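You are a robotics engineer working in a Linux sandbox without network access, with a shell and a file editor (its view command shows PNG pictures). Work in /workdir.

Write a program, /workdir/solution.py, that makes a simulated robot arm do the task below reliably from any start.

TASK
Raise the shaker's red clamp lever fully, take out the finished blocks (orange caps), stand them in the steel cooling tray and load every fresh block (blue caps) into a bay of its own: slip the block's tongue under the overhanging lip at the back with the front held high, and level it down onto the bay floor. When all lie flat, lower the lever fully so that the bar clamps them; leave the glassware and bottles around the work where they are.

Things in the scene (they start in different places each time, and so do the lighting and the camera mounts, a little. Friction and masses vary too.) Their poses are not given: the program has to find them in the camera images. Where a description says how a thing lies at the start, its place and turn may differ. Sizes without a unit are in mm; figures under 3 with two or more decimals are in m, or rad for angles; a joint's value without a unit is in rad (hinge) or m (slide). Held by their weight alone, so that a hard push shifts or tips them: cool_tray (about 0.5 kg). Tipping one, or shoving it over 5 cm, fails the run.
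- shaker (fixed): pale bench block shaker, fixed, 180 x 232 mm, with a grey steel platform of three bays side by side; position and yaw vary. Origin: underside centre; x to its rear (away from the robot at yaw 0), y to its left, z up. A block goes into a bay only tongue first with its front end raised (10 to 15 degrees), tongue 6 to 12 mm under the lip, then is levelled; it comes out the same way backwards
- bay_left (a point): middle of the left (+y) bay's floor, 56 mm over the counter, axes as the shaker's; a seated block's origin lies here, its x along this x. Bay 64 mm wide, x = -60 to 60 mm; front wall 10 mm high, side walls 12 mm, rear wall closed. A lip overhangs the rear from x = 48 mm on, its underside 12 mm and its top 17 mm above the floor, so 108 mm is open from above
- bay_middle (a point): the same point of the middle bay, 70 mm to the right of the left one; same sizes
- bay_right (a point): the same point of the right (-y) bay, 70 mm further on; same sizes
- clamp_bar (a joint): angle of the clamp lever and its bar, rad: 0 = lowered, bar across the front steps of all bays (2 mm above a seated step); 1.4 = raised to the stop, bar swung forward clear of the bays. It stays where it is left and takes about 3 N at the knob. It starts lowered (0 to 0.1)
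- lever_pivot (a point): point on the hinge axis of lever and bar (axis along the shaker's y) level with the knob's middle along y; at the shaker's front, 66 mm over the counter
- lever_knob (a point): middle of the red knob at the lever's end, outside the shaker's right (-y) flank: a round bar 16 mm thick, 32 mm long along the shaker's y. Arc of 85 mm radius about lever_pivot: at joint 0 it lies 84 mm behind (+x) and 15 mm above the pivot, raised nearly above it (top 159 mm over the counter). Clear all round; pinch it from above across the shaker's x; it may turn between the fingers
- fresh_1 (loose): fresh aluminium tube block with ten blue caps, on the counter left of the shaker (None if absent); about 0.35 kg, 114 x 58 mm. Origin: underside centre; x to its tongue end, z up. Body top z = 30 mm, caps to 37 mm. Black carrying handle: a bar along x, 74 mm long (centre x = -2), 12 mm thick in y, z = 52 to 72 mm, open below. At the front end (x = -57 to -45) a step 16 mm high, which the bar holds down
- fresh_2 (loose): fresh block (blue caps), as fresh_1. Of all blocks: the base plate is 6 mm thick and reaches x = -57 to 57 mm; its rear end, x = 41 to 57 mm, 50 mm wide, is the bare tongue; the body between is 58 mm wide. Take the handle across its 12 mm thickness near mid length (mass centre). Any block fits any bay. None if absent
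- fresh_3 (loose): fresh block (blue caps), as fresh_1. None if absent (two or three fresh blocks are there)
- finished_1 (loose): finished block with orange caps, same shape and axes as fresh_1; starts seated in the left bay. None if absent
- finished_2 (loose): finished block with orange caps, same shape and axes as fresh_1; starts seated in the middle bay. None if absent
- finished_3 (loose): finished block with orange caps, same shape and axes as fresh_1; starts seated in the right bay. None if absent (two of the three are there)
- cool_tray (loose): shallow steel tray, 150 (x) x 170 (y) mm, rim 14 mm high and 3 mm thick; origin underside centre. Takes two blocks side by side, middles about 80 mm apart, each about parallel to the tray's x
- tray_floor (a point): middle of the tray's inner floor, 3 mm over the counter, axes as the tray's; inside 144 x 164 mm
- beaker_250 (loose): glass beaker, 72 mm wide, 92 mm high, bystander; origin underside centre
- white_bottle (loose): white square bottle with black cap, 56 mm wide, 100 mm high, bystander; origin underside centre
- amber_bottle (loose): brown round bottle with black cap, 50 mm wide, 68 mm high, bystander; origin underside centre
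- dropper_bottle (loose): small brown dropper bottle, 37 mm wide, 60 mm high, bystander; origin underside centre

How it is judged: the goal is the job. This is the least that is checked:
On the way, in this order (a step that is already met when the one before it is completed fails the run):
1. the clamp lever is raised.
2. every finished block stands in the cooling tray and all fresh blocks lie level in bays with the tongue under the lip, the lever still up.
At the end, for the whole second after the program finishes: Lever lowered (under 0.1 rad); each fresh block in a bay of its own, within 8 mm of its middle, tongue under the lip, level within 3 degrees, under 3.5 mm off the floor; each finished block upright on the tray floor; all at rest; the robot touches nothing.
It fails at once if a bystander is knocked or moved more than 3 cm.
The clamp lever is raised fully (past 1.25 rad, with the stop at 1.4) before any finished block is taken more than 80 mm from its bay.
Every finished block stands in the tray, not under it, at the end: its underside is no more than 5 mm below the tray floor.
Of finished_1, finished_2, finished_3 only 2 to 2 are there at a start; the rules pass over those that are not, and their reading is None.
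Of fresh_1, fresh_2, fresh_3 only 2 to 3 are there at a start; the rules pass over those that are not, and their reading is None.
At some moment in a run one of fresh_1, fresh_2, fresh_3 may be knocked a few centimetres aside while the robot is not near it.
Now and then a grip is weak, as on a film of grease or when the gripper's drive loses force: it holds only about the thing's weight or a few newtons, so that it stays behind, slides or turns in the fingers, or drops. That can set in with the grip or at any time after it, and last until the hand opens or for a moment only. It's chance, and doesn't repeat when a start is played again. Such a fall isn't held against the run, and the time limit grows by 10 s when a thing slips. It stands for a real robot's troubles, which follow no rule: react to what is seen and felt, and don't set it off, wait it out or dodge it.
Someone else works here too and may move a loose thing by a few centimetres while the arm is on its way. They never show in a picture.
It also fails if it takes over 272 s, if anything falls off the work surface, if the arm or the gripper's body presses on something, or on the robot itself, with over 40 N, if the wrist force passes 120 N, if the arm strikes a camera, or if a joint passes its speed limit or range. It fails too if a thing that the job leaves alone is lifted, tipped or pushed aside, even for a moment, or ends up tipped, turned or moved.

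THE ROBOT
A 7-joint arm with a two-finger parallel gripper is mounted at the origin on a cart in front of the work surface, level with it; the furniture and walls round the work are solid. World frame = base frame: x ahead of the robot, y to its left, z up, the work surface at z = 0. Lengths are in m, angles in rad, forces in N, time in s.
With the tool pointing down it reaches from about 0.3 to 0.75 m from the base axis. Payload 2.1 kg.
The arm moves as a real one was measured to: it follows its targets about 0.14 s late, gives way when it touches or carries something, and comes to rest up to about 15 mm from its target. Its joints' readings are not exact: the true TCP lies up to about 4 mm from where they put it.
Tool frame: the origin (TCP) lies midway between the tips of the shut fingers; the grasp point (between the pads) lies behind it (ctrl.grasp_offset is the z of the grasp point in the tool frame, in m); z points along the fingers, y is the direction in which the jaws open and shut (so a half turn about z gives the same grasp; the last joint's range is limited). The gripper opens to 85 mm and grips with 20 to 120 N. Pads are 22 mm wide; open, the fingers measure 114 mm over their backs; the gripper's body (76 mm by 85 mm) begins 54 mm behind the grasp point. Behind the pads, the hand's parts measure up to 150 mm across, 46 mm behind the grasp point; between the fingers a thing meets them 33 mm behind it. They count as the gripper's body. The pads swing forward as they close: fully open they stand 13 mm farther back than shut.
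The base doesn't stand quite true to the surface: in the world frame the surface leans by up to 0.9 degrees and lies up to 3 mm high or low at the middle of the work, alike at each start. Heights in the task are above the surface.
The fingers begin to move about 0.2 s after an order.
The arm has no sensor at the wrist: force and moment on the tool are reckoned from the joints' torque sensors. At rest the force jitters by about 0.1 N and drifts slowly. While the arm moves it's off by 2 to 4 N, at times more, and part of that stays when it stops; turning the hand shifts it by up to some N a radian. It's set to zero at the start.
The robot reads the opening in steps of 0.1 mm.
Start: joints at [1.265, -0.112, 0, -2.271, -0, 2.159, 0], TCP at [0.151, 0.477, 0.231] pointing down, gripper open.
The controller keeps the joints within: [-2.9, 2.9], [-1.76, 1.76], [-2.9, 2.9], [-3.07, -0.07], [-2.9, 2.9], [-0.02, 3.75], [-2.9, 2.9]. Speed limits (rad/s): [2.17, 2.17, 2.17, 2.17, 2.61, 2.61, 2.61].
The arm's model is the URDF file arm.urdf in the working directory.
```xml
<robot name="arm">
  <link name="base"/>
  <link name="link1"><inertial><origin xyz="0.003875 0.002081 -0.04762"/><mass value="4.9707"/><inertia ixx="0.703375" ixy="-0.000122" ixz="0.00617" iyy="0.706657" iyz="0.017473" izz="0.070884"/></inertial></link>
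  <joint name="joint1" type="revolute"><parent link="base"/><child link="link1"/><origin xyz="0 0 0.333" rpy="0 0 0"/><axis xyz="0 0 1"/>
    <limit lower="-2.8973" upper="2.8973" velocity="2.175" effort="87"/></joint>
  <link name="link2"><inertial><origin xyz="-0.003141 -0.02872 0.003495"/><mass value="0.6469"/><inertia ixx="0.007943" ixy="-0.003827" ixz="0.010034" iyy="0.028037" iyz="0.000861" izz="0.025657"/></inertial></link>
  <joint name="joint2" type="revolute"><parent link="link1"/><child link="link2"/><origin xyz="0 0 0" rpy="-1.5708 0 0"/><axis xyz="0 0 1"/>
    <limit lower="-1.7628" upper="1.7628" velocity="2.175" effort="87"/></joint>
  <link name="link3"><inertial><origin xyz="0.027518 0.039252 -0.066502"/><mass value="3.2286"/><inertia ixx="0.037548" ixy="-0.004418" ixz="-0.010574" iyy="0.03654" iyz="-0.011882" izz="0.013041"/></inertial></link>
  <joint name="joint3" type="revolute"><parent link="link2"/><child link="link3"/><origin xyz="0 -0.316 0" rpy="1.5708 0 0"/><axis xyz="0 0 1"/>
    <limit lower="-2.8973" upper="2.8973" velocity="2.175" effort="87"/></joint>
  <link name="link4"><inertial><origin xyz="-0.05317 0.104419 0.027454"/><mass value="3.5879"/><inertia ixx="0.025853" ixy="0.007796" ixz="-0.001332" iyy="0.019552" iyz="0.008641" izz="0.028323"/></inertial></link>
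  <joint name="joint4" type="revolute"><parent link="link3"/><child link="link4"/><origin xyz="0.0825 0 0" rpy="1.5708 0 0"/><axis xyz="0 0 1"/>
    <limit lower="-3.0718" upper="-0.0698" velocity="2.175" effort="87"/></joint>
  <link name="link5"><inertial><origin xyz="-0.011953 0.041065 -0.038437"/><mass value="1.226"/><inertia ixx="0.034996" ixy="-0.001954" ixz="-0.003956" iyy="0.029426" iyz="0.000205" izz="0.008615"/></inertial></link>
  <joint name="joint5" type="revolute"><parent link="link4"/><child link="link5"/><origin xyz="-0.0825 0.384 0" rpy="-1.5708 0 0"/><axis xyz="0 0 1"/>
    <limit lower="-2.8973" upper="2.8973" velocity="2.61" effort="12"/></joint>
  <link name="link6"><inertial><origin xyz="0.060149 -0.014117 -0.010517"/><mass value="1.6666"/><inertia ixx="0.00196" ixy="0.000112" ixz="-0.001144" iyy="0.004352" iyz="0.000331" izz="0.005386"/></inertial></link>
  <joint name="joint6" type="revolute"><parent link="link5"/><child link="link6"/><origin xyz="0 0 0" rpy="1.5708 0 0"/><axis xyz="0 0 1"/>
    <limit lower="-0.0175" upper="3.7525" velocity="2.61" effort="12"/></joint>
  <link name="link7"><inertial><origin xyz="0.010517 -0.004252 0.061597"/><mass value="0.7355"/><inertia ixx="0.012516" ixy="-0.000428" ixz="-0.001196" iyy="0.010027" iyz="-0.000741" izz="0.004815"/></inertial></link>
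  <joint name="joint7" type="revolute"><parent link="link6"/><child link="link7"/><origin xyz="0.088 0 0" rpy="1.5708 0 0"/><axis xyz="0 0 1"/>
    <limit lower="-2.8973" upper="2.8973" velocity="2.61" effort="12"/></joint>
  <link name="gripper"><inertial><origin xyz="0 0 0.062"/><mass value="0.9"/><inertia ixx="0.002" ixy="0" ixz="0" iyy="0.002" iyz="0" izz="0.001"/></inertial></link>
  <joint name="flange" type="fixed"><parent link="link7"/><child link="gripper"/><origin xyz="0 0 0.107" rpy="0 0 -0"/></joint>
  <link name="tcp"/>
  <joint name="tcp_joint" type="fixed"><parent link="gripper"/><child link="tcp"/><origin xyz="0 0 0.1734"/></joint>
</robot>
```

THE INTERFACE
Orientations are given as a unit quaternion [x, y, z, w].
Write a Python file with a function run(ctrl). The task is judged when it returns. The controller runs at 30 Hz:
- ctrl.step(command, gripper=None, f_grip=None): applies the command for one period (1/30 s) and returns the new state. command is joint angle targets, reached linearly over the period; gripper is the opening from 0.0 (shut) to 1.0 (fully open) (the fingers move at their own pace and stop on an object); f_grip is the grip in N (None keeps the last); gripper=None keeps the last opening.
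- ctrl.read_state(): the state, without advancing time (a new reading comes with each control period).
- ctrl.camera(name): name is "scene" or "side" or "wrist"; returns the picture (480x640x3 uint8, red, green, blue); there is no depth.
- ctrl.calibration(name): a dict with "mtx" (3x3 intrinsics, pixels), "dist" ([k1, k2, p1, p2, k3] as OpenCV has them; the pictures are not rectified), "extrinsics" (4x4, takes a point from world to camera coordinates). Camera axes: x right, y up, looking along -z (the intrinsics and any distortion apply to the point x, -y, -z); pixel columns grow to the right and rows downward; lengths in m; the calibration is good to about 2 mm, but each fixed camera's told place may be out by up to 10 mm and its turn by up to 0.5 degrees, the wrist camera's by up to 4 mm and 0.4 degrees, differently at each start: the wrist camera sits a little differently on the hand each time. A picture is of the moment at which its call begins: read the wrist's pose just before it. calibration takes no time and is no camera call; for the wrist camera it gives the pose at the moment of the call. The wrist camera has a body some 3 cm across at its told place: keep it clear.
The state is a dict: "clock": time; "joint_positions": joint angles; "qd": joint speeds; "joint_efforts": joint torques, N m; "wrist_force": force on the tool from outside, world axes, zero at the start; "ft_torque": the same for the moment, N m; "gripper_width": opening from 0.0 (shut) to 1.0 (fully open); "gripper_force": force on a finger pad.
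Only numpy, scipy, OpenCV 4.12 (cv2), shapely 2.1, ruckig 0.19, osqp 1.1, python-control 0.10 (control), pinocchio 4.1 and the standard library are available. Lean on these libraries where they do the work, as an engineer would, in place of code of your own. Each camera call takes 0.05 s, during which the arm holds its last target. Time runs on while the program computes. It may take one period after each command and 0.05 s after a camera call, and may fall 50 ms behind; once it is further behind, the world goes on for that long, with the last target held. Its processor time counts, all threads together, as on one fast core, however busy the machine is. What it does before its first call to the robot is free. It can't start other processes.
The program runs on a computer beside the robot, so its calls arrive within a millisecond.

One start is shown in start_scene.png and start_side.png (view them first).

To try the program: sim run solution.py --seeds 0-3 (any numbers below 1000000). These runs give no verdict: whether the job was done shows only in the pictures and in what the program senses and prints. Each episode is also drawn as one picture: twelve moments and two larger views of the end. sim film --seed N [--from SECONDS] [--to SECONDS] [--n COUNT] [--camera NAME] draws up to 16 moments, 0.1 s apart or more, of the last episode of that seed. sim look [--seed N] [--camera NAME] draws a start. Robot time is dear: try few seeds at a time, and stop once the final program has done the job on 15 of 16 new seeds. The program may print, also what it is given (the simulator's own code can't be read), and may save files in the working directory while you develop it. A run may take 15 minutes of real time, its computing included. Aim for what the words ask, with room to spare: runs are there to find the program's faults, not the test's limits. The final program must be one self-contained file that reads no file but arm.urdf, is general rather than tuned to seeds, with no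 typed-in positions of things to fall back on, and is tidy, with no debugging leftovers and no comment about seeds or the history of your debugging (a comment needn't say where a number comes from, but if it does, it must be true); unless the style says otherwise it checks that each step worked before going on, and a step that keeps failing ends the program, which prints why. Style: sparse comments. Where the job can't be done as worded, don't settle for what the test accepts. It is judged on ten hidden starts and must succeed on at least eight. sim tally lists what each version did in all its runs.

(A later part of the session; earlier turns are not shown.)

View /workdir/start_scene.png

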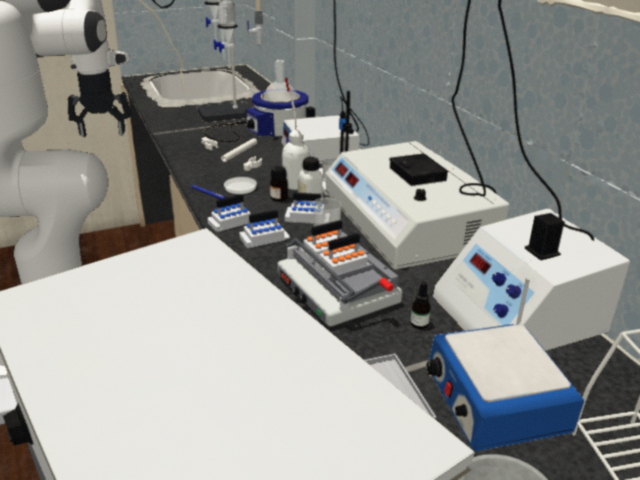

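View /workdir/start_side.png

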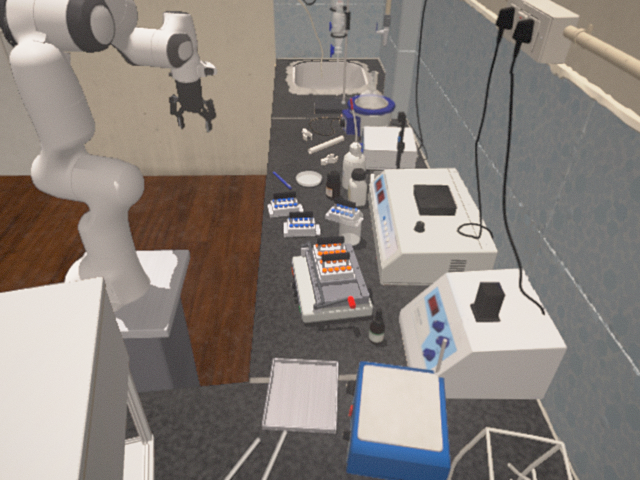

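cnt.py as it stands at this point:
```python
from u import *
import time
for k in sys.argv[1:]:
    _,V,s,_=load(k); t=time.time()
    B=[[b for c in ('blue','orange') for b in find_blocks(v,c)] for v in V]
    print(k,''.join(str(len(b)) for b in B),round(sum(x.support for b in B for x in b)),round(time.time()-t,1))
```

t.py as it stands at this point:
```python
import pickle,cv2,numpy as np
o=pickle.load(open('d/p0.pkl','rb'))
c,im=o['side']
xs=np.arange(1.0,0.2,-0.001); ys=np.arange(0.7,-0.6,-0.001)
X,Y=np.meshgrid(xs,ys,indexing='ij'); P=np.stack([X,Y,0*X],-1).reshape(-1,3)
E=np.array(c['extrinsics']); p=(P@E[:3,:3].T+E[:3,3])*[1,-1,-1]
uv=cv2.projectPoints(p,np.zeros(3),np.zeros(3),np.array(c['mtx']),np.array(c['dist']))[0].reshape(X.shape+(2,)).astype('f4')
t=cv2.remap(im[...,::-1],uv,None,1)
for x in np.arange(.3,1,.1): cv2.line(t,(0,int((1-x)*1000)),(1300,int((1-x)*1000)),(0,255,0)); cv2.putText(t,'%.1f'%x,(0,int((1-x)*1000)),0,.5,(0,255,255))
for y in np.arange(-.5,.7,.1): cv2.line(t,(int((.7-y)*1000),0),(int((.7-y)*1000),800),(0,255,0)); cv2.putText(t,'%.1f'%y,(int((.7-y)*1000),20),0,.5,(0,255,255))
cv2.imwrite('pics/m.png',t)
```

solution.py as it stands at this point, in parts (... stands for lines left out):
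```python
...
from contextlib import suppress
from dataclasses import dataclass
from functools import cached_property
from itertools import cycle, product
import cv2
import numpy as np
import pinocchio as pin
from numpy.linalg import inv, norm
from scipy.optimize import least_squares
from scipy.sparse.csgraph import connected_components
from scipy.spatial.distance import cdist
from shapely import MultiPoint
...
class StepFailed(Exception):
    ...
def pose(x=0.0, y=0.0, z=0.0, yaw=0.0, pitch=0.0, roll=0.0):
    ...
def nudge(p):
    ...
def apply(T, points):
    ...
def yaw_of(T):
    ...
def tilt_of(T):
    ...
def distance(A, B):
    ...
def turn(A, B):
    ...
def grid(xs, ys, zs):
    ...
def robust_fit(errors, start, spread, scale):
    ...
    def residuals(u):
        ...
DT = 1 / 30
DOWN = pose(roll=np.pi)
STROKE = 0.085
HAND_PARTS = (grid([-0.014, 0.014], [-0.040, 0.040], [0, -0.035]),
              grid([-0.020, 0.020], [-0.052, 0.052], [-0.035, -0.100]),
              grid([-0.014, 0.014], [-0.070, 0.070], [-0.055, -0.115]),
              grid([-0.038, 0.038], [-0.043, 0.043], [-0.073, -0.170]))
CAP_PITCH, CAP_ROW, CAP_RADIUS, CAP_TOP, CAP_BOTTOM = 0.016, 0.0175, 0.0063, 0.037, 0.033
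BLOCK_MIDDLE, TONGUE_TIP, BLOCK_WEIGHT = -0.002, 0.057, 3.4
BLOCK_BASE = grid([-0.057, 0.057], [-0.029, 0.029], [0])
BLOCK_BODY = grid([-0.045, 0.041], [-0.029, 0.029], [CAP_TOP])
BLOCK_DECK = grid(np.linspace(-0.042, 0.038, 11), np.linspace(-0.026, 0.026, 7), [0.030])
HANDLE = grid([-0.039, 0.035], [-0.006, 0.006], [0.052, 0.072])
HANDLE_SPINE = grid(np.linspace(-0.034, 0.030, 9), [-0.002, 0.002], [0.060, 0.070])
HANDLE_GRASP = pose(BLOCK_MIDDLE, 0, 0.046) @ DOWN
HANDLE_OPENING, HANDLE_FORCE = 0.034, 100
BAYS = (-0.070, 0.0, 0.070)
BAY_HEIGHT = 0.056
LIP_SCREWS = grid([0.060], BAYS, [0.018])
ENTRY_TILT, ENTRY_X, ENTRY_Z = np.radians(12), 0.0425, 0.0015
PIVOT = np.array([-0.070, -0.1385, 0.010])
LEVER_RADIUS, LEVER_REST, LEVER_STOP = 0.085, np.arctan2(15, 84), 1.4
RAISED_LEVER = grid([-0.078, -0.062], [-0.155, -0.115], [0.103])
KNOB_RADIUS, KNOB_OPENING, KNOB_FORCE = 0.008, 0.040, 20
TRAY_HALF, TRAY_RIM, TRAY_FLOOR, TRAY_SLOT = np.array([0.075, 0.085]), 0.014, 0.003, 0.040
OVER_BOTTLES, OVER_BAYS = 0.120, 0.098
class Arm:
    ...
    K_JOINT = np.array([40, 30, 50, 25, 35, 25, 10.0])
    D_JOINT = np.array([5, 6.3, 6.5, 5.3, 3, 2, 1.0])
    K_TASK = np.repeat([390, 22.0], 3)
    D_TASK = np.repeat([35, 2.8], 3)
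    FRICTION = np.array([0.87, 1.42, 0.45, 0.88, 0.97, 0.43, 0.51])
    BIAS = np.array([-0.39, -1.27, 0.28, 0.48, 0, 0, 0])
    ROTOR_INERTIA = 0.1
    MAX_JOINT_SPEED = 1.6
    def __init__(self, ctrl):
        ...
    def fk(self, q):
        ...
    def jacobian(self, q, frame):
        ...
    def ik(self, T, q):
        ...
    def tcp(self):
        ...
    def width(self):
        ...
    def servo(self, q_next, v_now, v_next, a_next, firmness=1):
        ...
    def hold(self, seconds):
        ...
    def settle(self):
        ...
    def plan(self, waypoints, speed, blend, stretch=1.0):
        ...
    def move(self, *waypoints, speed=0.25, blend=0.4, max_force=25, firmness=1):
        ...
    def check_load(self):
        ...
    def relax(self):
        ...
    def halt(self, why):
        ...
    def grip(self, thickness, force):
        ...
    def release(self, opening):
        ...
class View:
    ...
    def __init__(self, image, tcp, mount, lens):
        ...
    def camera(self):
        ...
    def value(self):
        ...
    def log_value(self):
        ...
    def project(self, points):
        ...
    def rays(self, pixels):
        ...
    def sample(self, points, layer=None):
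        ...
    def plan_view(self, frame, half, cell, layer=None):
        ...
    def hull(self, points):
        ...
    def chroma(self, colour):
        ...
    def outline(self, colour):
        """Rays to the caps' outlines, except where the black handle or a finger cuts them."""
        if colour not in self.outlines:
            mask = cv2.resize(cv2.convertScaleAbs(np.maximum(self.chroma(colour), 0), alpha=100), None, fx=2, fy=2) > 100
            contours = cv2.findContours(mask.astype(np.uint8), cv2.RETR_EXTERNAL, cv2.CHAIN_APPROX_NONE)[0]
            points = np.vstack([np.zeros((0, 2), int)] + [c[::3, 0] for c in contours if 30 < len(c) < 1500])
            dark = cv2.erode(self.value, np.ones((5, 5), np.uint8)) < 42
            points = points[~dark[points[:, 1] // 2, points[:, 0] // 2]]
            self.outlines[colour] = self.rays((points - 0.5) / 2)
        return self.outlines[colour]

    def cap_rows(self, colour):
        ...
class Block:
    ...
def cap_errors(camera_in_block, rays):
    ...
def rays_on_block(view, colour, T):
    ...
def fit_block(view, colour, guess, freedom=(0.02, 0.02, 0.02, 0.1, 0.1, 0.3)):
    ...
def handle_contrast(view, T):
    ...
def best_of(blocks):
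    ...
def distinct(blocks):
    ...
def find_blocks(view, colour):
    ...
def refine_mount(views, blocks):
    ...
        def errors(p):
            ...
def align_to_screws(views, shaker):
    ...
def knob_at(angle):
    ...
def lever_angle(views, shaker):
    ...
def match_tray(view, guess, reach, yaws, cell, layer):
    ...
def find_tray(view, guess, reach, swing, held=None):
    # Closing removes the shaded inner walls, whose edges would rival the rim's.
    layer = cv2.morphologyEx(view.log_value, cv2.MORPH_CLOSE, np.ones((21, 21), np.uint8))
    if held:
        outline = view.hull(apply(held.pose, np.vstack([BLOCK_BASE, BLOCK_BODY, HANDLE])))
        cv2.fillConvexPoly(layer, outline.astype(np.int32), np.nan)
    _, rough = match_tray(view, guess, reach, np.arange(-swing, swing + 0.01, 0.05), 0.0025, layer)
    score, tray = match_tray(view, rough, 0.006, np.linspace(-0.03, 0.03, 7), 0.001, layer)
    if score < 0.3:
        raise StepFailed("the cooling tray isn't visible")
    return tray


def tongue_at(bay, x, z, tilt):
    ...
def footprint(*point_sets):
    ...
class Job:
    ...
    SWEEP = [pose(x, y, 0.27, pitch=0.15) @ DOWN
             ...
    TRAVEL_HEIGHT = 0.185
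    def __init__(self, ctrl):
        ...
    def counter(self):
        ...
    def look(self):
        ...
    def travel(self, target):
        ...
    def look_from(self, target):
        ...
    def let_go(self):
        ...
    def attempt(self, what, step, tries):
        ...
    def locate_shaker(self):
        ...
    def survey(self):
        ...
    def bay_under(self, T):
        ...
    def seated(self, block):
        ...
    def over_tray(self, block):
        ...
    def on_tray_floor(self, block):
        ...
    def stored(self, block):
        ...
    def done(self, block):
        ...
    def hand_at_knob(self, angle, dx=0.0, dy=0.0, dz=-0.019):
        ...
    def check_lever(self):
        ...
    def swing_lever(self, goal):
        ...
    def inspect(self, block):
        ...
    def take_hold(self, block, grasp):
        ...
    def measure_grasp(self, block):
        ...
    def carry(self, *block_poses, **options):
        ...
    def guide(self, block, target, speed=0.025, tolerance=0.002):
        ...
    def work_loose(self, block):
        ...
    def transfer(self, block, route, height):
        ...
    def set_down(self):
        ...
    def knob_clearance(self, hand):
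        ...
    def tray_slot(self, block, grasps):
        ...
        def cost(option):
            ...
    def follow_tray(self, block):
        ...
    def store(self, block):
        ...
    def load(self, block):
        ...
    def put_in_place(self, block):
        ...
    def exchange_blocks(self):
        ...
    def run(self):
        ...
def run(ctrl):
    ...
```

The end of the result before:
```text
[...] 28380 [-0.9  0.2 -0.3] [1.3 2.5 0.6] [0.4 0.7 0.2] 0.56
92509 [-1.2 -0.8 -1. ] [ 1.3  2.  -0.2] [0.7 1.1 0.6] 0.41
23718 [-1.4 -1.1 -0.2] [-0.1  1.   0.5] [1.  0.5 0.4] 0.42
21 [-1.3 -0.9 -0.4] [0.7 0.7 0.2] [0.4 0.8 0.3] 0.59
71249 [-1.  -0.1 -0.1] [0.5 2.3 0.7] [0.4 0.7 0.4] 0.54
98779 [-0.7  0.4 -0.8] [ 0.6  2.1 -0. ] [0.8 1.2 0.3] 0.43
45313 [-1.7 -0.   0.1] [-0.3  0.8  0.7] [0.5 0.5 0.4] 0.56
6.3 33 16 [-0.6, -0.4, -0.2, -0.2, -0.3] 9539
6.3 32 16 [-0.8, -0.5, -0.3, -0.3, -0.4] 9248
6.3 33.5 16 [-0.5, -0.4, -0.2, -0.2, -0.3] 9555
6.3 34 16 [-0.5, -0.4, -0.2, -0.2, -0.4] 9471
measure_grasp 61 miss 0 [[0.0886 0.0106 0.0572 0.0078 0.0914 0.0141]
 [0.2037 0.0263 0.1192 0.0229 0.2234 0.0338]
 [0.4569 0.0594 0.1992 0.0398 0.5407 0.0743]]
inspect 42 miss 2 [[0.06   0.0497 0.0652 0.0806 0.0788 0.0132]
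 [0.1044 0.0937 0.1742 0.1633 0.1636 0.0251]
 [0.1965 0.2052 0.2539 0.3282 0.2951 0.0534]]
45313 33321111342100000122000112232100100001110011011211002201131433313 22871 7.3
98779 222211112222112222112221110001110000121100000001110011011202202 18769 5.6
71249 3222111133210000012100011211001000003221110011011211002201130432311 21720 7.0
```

```bash
cd /workdir; sed -i 's/if score < 0.3:/if score < 0.22:/' solution.py; awk 'length>120{print FILENAME": "FNR}' solution.py; sed -n '/^class Job/,$p' solution.py
```

```text
solution.py: 320
solution.py: 877
class Job:
    # Overlapping views of all the bench within reach, from left to right.
    SWEEP = [pose(x, y, 0.27, pitch=0.15) @ DOWN
             for x, y in ((0.57, 0.36), (0.50, 0.30), (0.59, 0.19), (0.57, 0.0), (0.53, -0.30))]
    TRAVEL_HEIGHT = 0.185

    def __init__(self, ctrl):
        self.ctrl = ctrl
        self.arm = Arm(ctrl)
        told = ctrl.calibration("wrist")
        self.lens = np.array(told["mtx"], float), np.array(told["dist"], float)
        self.mount = inv(self.arm.tcp) @ inv(told["extrinsics"]) @ DOWN
        self.shaker = self.tray = None
        self.lever = 0.0
        self.blocks = []
        self.sweep_shifts = cycle(pose(x, y) for x, y in ((0, 0), (0.015, -0.035), (-0.03, 0.035)))
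        self.expected = {"orange": 2, "blue": 2}
        self.grasp = HANDLE_GRASP

    @property
    def counter(self):
        return self.shaker @ pose(z=-BAY_HEIGHT)

    def look(self):
        tcp = self.arm.fk(self.ctrl.read_state()["joint_positions"])
        return View(self.ctrl.camera("wrist"), tcp, self.mount, self.lens)

    def travel(self, target):
        """Moves the empty hand to `target` over everything on the bench."""
        ends = (self.arm.tcp, target)
        far = norm((ends[0] - ends[1])[:2, 3]) > 0.05
        self.arm.move(*[pose(z=self.TRAVEL_HEIGHT - T[2, 3]) @ T for T in ends
                        if far and T[2, 3] < self.TRAVEL_HEIGHT - 0.005], target)

    def look_from(self, target):
        self.travel(target)
        return self.look()

    def let_go(self):
        self.arm.release(max(self.arm.opening, HANDLE_OPENING))
        if self.arm.tcp[2, 3] < self.TRAVEL_HEIGHT:
            self.arm.move(self.arm.tcp @ pose(z=-0.045), max_force=35)

    def attempt(self, what, step, tries):
        for _ in range(tries):
            try:
                return step()
            except StepFailed as failure:
                why = failure
                print(f"{self.arm.state['clock']:.0f} s, {what}: {why}")
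                if self.arm.carrying:
                    self.set_down()
                with suppress(StepFailed):
                    self.let_go()
        raise StepFailed(f"{what} failed {tries} times, the last time because {why}")

    # Finding things

    def locate_shaker(self):
        for spot in sorted(self.SWEEP, key=lambda T: abs(T[1, 3])):
            if finished := find_blocks(self.look_from(spot), "orange"):
                break
        else:
            raise StepFailed("no finished block is visible")
        centre = pose(*np.mean([b.pose[:3, 3] for b in finished], axis=0), yaw=yaw_of(finished[0].pose))
        views = [self.look_from(centre @ spot @ DOWN) for spot in (
            pose(0.02, 0.05, 0.16, yaw=1.2), pose(0.06, -0.02, 0.17, pitch=0.4),
            pose(0.05, -0.02, 0.13), pose(0.02, -0.11, 0.16, yaw=-np.pi / 2))]
        finished = distinct(b for view in views[1:3] for b in find_blocks(view, "orange"))
        if len(finished) != self.expected["orange"]:
            raise StepFailed(f"{len(finished)} finished blocks are visible")
        mount = refine_mount(views, finished)
        right, left = sorted((b.pose for b in finished), key=lambda T: T[1, 3])
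        span = left[:3, 3] - right[:3, 3]
        between = pose(*(left[:3, 3] + right[:3, 3]) / 2, yaw=(yaw_of(left) + yaw_of(right)) / 2,
                       pitch=-(left[2, 0] + right[2, 0]) / 2, roll=span[2] / norm(span))
        # Two neighbours can sit in either pair of bays: the knob shows which.
        for y in ((0.0,) if norm(span) > 1.5 * BAYS[2] else (BAYS[0] / 2, BAYS[2] / 2)):
            try:
                self.shaker = align_to_screws(views, between @ pose(y=y))
                self.lever = lever_angle(views, self.shaker)
            except StepFailed:
                continue
            self.mount = mount
            return
        raise StepFailed("the shaker's lip and knob aren't where its blocks suggest")

    def survey(self):
        shift = next(self.sweep_shifts)
        order = 1 if self.arm.tcp[1, 3] > self.shaker[1, 3] else -1
        views = [self.look_from(shift @ spot) for spot in self.SWEEP[::order]][::order]
        below = apply(inv(self.counter), views[-1].camera[:3, 3])
        self.tray = find_tray(views[-1], self.counter @ pose(*below[:2], yaw=-yaw_of(self.shaker)), 0.16, 0.7)
        sightings = [(colour, find_blocks(view, colour)) for view, colour in product(views, self.expected)]
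        self.blocks = distinct(b for _, blocks in sightings for b in blocks)
        # A block that moves between two pictures shows up twice, so only counts within one picture are kept.
        for colour, blocks in sightings:
            self.expected[colour] = max(self.expected[colour], len(blocks))
        for colour, expected in self.expected.items():
            count = sum(b.colour == colour for b in self.blocks)
            if count < expected:
                raise StepFailed(f"only {count} of {expected} {colour} blocks are visible")

    def bay_under(self, T):
        """The y of the bay that a block at T is in or over, or None."""
        x, y, z = (inv(self.shaker) @ T)[:3, 3]
        return min(BAYS, key=lambda bay: abs(bay - y)) if abs(x) < 0.1 and abs(y) < 0.12 and z > -0.02 else None

    def seated(self, block):
        bay = self.bay_under(block.pose)
        if bay is None:
            return False
        T = inv(self.shaker @ pose(y=bay)) @ block.pose
        return (np.abs(T[:3, 3]) < [0.005, 0.005, 0.003]).all() and tilt_of(T) < 0.05

    def over_tray(self, block):
        return (np.abs((inv(self.tray) @ block.pose)[:2, 3]) < TRAY_HALF + 0.02).all()

    def on_tray_floor(self, block):
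        T = inv(self.tray @ pose(z=TRAY_FLOOR)) @ block.pose
        return (np.abs(apply(T, BLOCK_BASE)[:, :2]) < TRAY_HALF).all() and abs(T[2, 3]) < 0.007 and tilt_of(T) < 0.06

    def stored(self, block):
        """On the tray's floor, and in one half of it if another block is still to come."""
        y = apply(inv(self.tray) @ block.pose, BLOCK_BASE)[:, 1]
        all_in = all(self.on_tray_floor(b) for b in self.blocks if b.colour == block.colour)
        return self.on_tray_floor(block) and (all_in or y.min() > 0 or y.max() < 0)

    def done(self, block):
        return self.seated(block) if block.colour == "blue" else self.stored(block)

    # The lever

    def hand_at_knob(self, angle, dx=0.0, dy=0.0, dz=-0.019):
        return self.shaker @ pose(*(knob_at(angle) + [dx, dy, dz]), yaw=-np.pi / 2) @ DOWN

    def check_lever(self):
        views = [self.look_from(self.hand_at_knob(self.lever, *offset))
                 for offset in ((0.02, -0.07, 0.10), (0.045, 0, 0.10))]
        self.lever = lever_angle(views, self.shaker)

    def swing_lever(self, goal):
        self.arm.opening = KNOB_OPENING
        self.check_lever()
        self.arm.move(self.hand_at_knob(self.lever, dz=0.03), self.hand_at_knob(self.lever), speed=0.08, max_force=15)
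        self.arm.grip(2 * KNOB_RADIUS, KNOB_FORCE)
        beyond = goal + np.copysign(0.08, goal - LEVER_STOP / 2)
        # On the way up the knob rolls towards the fingertips.
        arc = [pose(z=0.002 * max(0, a - self.lever)) @ self.hand_at_knob(a)
               for a in np.linspace(self.lever, beyond, 13)[1:]]
        self.arm.move(*arc, speed=0.015, blend=0.75, max_force=35, firmness=3)
        self.arm.release(KNOB_OPENING)
        self.lever = goal
        self.arm.move(self.hand_at_knob(goal, dz=0.025))
        self.check_lever()
        if abs(self.lever - goal) > 0.06:
            raise StepFailed(f"the lever stands at {self.lever:.2f} rad")

    # The blocks

    def inspect(self, block):
        """Hovers over the block and measures it again, since it may have been moved."""
        above = pose(*block.pose[:2, 3], max(self.TRAVEL_HEIGHT, block.pose[2, 3] + 0.12), yaw=yaw_of(block.pose))
        for offset in (pose(0.035), pose(0.05, 0.07, 0.05), pose(0.06, -0.05, 0.05)):
            view = self.look_from(above @ offset @ DOWN)
            unclaimed = [b for b in find_blocks(view, block.colour)
                         if all(distance(b.pose, other.pose) > 0.02 for other in self.blocks if other is not block)]
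            seen = min(unclaimed, key=lambda b: distance(b.pose, block.pose), default=None)
            if seen and distance(seen.pose, block.pose) < 0.1:
                block.pose = seen.pose
                return
        raise StepFailed("a block is no longer where it was seen")

    def take_hold(self, block, grasp):
        near = block.pose @ pose(z=0.04) @ grasp
        self.arm.move(pose(z=self.arm.tcp[2, 3] - near[2, 3]) @ near, near, speed=0.12, max_force=15)
        seen = fit_block(self.look(), block.colour, block.pose)
        if not seen or distance(seen.pose, block.pose) > 0.007:
            raise StepFailed("the block moved as the hand came near")
        block.pose = seen.pose
        self.arm.move(block.pose @ grasp, speed=0.05, max_force=12)
        self.arm.grip(0.012, HANDLE_FORCE)
        self.grasp = grasp
        self.measure_grasp(block)
        self.arm.carrying = True

    def measure_grasp(self, block):
        """Measures how the block sits in the fingers, which let it slide and turn only in their plane."""
        view = self.look()
        held = view.tcp @ inv(self.grasp)
        freedom = (0.02, 0.002, 0.02, 0.003, 0.3, 0.01)
        seen = fit_block(view, block.colour, held, freedom)
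        if not seen or distance(seen.pose, held) > 0.003:
            seen = best_of([seen] + [
                fit_block(view, block.colour, view.tcp @ pose(x, 0, z, pitch=pitch) @ inv(self.grasp), freedom)
                for x, z, pitch in product((-0.01, 0, 0.01), (0, 0.014), (-0.3, 0, 0.3))])
        # A smear on the lens can hide the caps; the opening then still tells that the handle is there.
        self.arm.check_load()
        block.pose = seen.pose if seen else held
        self.grasp = inv(block.pose) @ view.tcp
        return view

    def carry(self, *block_poses, **options):
        self.arm.move(*[T @ self.grasp for T in block_poses], **options)

    def guide(self, block, target, speed=0.025, tolerance=0.002):
        """A careful move of the held block, checked by the camera and corrected once."""
        for _ in range(2):
            before = self.grasp
            self.carry(target, speed=speed, max_force=18)
            self.measure_grasp(block)
            if distance(before, self.grasp) > 0.007:
                raise StepFailed("the block slides in the fingers")
            if distance(block.pose, target) < tolerance and norm(turn(block.pose, target)) < 0.035:
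                return
        raise StepFailed("the block doesn't follow the hand")

    def work_loose(self, block):
        """Frees the block's tongue from under the lip, or else just lifts it off its support."""
        y = self.bay_under(block.pose)
        tip = apply(inv(self.shaker) @ block.pose, [TONGUE_TIP, 0, 0])
        if y is not None and tip[2] < 0.008 and tip[0] > ENTRY_X - 0.01:
            bay = self.shaker @ pose(y=y)
            self.guide(block, tongue_at(bay, min(tip[0], TONGUE_TIP), ENTRY_Z, ENTRY_TILT))
            self.guide(block, tongue_at(bay, ENTRY_X, ENTRY_Z + 0.001, ENTRY_TILT))
        else:
            self.guide(block, pose(z=0.012) @ block.pose, tolerance=0.004)

    def transfer(self, block, route, height):
        """Lifts the block and carries it to above the route's last pose, clear of what lies between."""
        route = [block.pose, *route]
        obstacles = [apply(self.shaker, RAISED_LEVER)]
        obstacles += [apply(b.pose, part) for b in self.blocks if b is not block for part in (HANDLE, BLOCK_BODY)]
        to_counter = inv(self.counter)
        for (A, B), points in product(zip(route, route[1:]), obstacles):
            if footprint(apply(A, BLOCK_BASE), apply(B, BLOCK_BASE)).distance(footprint(points)) < 0.005:
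                height = max(height, apply(to_counter, points)[:, 2].max() + 0.02)
        raised = [pose(z=max(0, height - apply(to_counter @ T, BLOCK_BASE)[:, 2].min())) @ T for T in route]
        try:
            self.carry(*raised, speed=0.18, blend=0.3)
        except StepFailed:
            if self.arm.carrying:
                self.carry(raised[0], speed=0.1)
            raise

    def set_down(self):
        """Lowers the held block until it meets whatever is below."""
        held = self.arm.tcp @ inv(self.grasp)
        height = apply(inv(self.counter) @ held, BLOCK_BASE)[:, 2].min()
        over_shaker = self.bay_under(held) is not None
        with suppress(StepFailed):
            self.carry(pose(z=BAY_HEIGHT * over_shaker - height) @ held, speed=0.04, max_force=8)

    def knob_clearance(self, hand):
        """Least gap between the raised knob and the hand on its way down to this pose."""
        swept = apply(self.shaker, knob_at(LEVER_STOP) + grid([0], [-0.012, 0.012], np.linspace(-0.06, 0, 7)))
        points = apply(inv(hand), swept)
        outside = np.vstack([np.maximum(part.min(0) - points, points - part.max(0)) for part in HAND_PARTS])
        return (norm(np.maximum(outside, 0), axis=1) + np.minimum(outside.max(1), 0)).min() - KNOB_RADIUS

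    def tray_slot(self, block, grasps):
        """A free place in the tray and a grasp for it, as plain as the nearness of the lever allows."""
        taken = [(inv(self.tray) @ b.pose)[1, 3] for b in self.blocks if b is not block and self.over_tray(b)]
        neighbour = taken[0] if taken else TRAY_SLOT
        if not taken and self.knob_clearance(self.tray @ pose(0, TRAY_SLOT) @ HANDLE_GRASP) < 0:
            neighbour = 0.024
        offsets = [y for y in (TRAY_SLOT, 0.035, 0.030, 0.024) if y + abs(neighbour) > 0.067] or [0.046]

        def cost(option):
            x, y, grasp = option
            shortfall = max(0, 0.010 - self.knob_clearance(self.tray @ pose(x, y, TRAY_FLOOR) @ grasp))
            return 10 * shortfall + abs(x) + abs(abs(y) - TRAY_SLOT) + 0.04 * norm(turn(HANDLE_GRASP, grasp))

        x, y, grasp = min(product((0, -0.008, 0.008), -np.copysign(offsets, neighbour), grasps), key=cost)
        return self.tray @ pose(x, y, TRAY_FLOOR), grasp

    def follow_tray(self, block):
        """Looks at the held block and the tray; returns how far the tray has moved."""
        tray = find_tray(self.measure_grasp(block), self.tray, 0.06, 0.25, held=block)
        for other in self.blocks:
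            if other is not block and self.over_tray(other):
                other.pose = tray @ inv(self.tray) @ other.pose
        moved, self.tray = distance(tray, self.tray), tray
        return moved

    def store(self, block):
        y = self.bay_under(block.pose)
        behind_lever = [] if y is None else [self.shaker @ pose(0.015, y), self.shaker @ pose(0.015, PIVOT[1] - 0.06)]
        slot, _ = self.tray_slot(block, [self.grasp])
        self.transfer(block, [*behind_lever, slot], OVER_BAYS)
        self.follow_tray(block)
        for _ in range(3):
            slot, _ = self.tray_slot(block, [self.grasp])
            self.carry(pose(z=OVER_BAYS - 0.01) @ slot, pose(z=TRAY_RIM + 0.01) @ slot, speed=0.1, max_force=15)
            if self.follow_tray(block) < 0.006:
                break
        else:
            raise StepFailed("the tray keeps moving")
        slot, _ = self.tray_slot(block, [self.grasp])
        self.carry(pose(z=TRAY_RIM) @ slot, pose(z=-0.002) @ slot, speed=0.02, blend=0.5, max_force=18)

    def load(self, block):
        taken = [self.bay_under(b.pose) for b in self.blocks if b is not block]
        free = [y for y in BAYS if y not in taken]
        waiting = sum(b.colour == "blue" and not self.seated(b) for b in self.blocks)
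        y = self.bay_under(block.pose)
        if y not in free:
            # The farthest bay needed comes first, so that no block is carried over another.
            y = free[-waiting:][0]
        bay = self.shaker @ pose(y=y)
        entry = tongue_at(bay, ENTRY_X, ENTRY_Z, ENTRY_TILT)
        if distance(block.pose, entry) > 0.004:
            self.transfer(block, [entry], OVER_BOTTLES)
            self.measure_grasp(block)
            self.guide(block, tongue_at(bay, ENTRY_X, 0.024, ENTRY_TILT), speed=0.07)
        self.guide(block, entry)
        self.guide(block, tongue_at(bay, TONGUE_TIP - 0.001, ENTRY_Z, ENTRY_TILT), speed=0.02)
        self.guide(block, tongue_at(bay, TONGUE_TIP, -0.001, 0), speed=0.015, tolerance=0.0045)

    def put_in_place(self, block):
        if block.colour == "blue":
            grasp, deliver = HANDLE_GRASP, self.load
        else:
            leaning = [HANDLE_GRASP @ pose(pitch=lean) for lean in np.linspace(-0.4, 0.4, 9)]
            grasp, deliver = self.tray_slot(block, leaning)[1], self.store
        self.take_hold(block, grasp)
        self.work_loose(block)
        deliver(block)
        block.pose = self.arm.tcp @ inv(self.grasp)
        self.let_go()
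        self.inspect(block)
        if not self.done(block):
            raise StepFailed("a block didn't come to rest in its place")

    def exchange_blocks(self):
        """Works from a fresh survey, so that it can resume after any mishap, and ends with one."""
        self.arm.opening = HANDLE_OPENING
        for _ in range(3):
            self.survey()
            pending = [b for b in self.blocks if not self.done(b)]
            pending.sort(key=lambda b: (b.colour == "blue", self.seated(b), self.bay_under(b.pose) is None, b.pose[1, 3]))
            all_in_place = True
            for block in pending:
                self.inspect(block)
                if not self.done(block):
                    all_in_place = False
                    self.put_in_place(block)
            if all_in_place:
                return
        raise StepFailed("blocks keep turning up out of place")

    def run(self):
        self.attempt("finding the shaker", self.locate_shaker, 2)
        self.attempt("raising the lever", lambda: self.swing_lever(LEVER_STOP), 4)
        self.attempt("exchanging the blocks", self.exchange_blocks, 7)
        self.attempt("lowering the lever", lambda: self.swing_lever(0.0), 4)


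def run(ctrl):
    try:
        Job(ctrl).run()
    except StepFailed as failure:
        print(f"Stopped: {failure}.")
    else:
        print("Done: finished blocks in the tray, fresh blocks seated, lever lowered.")
```

```bash
cd /workdir; python3 - <<'E'
s=open('solution.py').read()
def R(a,b):
    global s
    assert s.count(a)==1,a
    s=s.replace(a,b)
R('''            mask = cv2.resize(cv2.convertScaleAbs(np.maximum(self.chroma(colour), 0), alpha=100), None, fx=2, fy=2) > 100
''','''            mask = cv2.resize(self.chroma(colour).clip(0, 2.5), None, fx=2, fy=2) > 1
''')
R('''            pending = [b for b in self.blocks if not self.done(b)]
            pending.sort(key=lambda b: (b.colour == "blue", self.seated(b), self.bay_under(b.pose) is None, b.pose[1, 3]))
''','''            pending = sorted((b for b in self.blocks if not self.done(b)), key=self.rank)
''')
R('''    def exchange_blocks(self):''','''    def rank(self, block):
        """Finished blocks before fresh ones, those lying in the way first, then from right to left."""
        return block.colour == "blue", self.seated(block), self.bay_under(block.pose) is None, block.pose[1, 3]

    def exchange_blocks(self):''')
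R("self.locate_shaker, 2)","self.locate_shaker, 3)")
R('''    try:
        Job(ctrl).run()''','''    job = Job(ctrl)
    try:
        job.run()''')
R('''print("Done: finished blocks in the tray, fresh blocks seated, lever lowered.")''','''print(f"Done: {sum(map(job.on_tray_floor, job.blocks))} blocks in the tray, "
              f"{sum(map(job.seated, job.blocks))} in the shaker, lever at {job.lever:.2f} rad.")''')
open('solution.py','w').write(s)
E
cat > ends.py <<'E'
import cv2,glob,os,sys,numpy as np
a=[cv2.putText(cv2.imread(max(glob.glob(f'pics/film_*_{s}.png'),key=os.path.getmtime))[675:].copy(),s,(610,60),0,1,(0,255,0),2) for s in sys.argv[1:]]
a=[(255*(x/255.)**.7).astype('u1')[:,np.r_[0:600,600:700,780:1080]] for x in a]
cv2.imwrite('pics/m.png',np.vstack([np.hstack(a[i:i+2]) for i in range(0,len(a),2)]))
E
OMP_NUM_THREADS=1 python3 cnt.py 45313; sim run solution.py --seeds 100-103; python3 ends.py 100 101 102 103
```

View /workdir/pics/m.png

```text
45313 33321111342100000122000112232100100001110011011211002201131433313 22871 6.1
seed 100: ran (148.11 s, 1.41 s of it while the program computed)
  peaks (forces smoothed over 0.04 s; joint_speed as a share of its limit): {'wrist_N': 16.98, 'joint_speed': 0.73}; upsets: ['fresh_3 knocked at 7.9 s']
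  printed:
    51 s, exchanging the blocks: the block slides in the fingers
    Done: 2 blocks in the tray, 3 in the shaker, lever at 0.00 rad.
seed 101: ran (114.42 s, 0.84 s of it while the program computed)
  peaks (forces smoothed over 0.04 s; joint_speed as a share of its limit): {'wrist_N': 14.64, 'joint_speed': 0.73}; upsets: ['fresh_1 knocked at 29.5 s']
  printed:
    Done: 2 blocks in the tray, 2 in the shaker, lever at 0.00 rad.
seed 102: ran (131.17 s, 0.82 s of it while the program computed)
  peaks (forces smoothed over 0.04 s; joint_speed as a share of its limit): {'wrist_N': 13.3, 'joint_speed': 0.7}; upsets: ['cool_tray was moved 26 mm at 9.8 s', 'fresh_2 knocked at 10.5 s']
  printed:
    Done: 2 blocks in the tray, 3 in the shaker, lever at 0.00 rad.
seed 103: ran (115.96 s, 0.82 s of it while the program computed)
  peaks (forces smoothed over 0.04 s; joint_speed as a share of its limit): {'wrist_N': 12.14, 'joint_speed': 0.71}; upsets: ['cool_tray was moved 18 mm at 10.1 s', 'fresh_3 knocked at 22.6 s']
  printed:
    Done: 2 blocks in the tray, 2 in the shaker, lever at 0.00 rad.
seed 100 drawn, picture: /workdir/pics/film_19_100.png
seed 101 drawn, picture: /workdir/pics/film_19_101.png
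seed 102 drawn, picture: /workdir/pics/film_19_102.png
seed 103 drawn, picture: /workdir/pics/film_19_103.png
4 run
```

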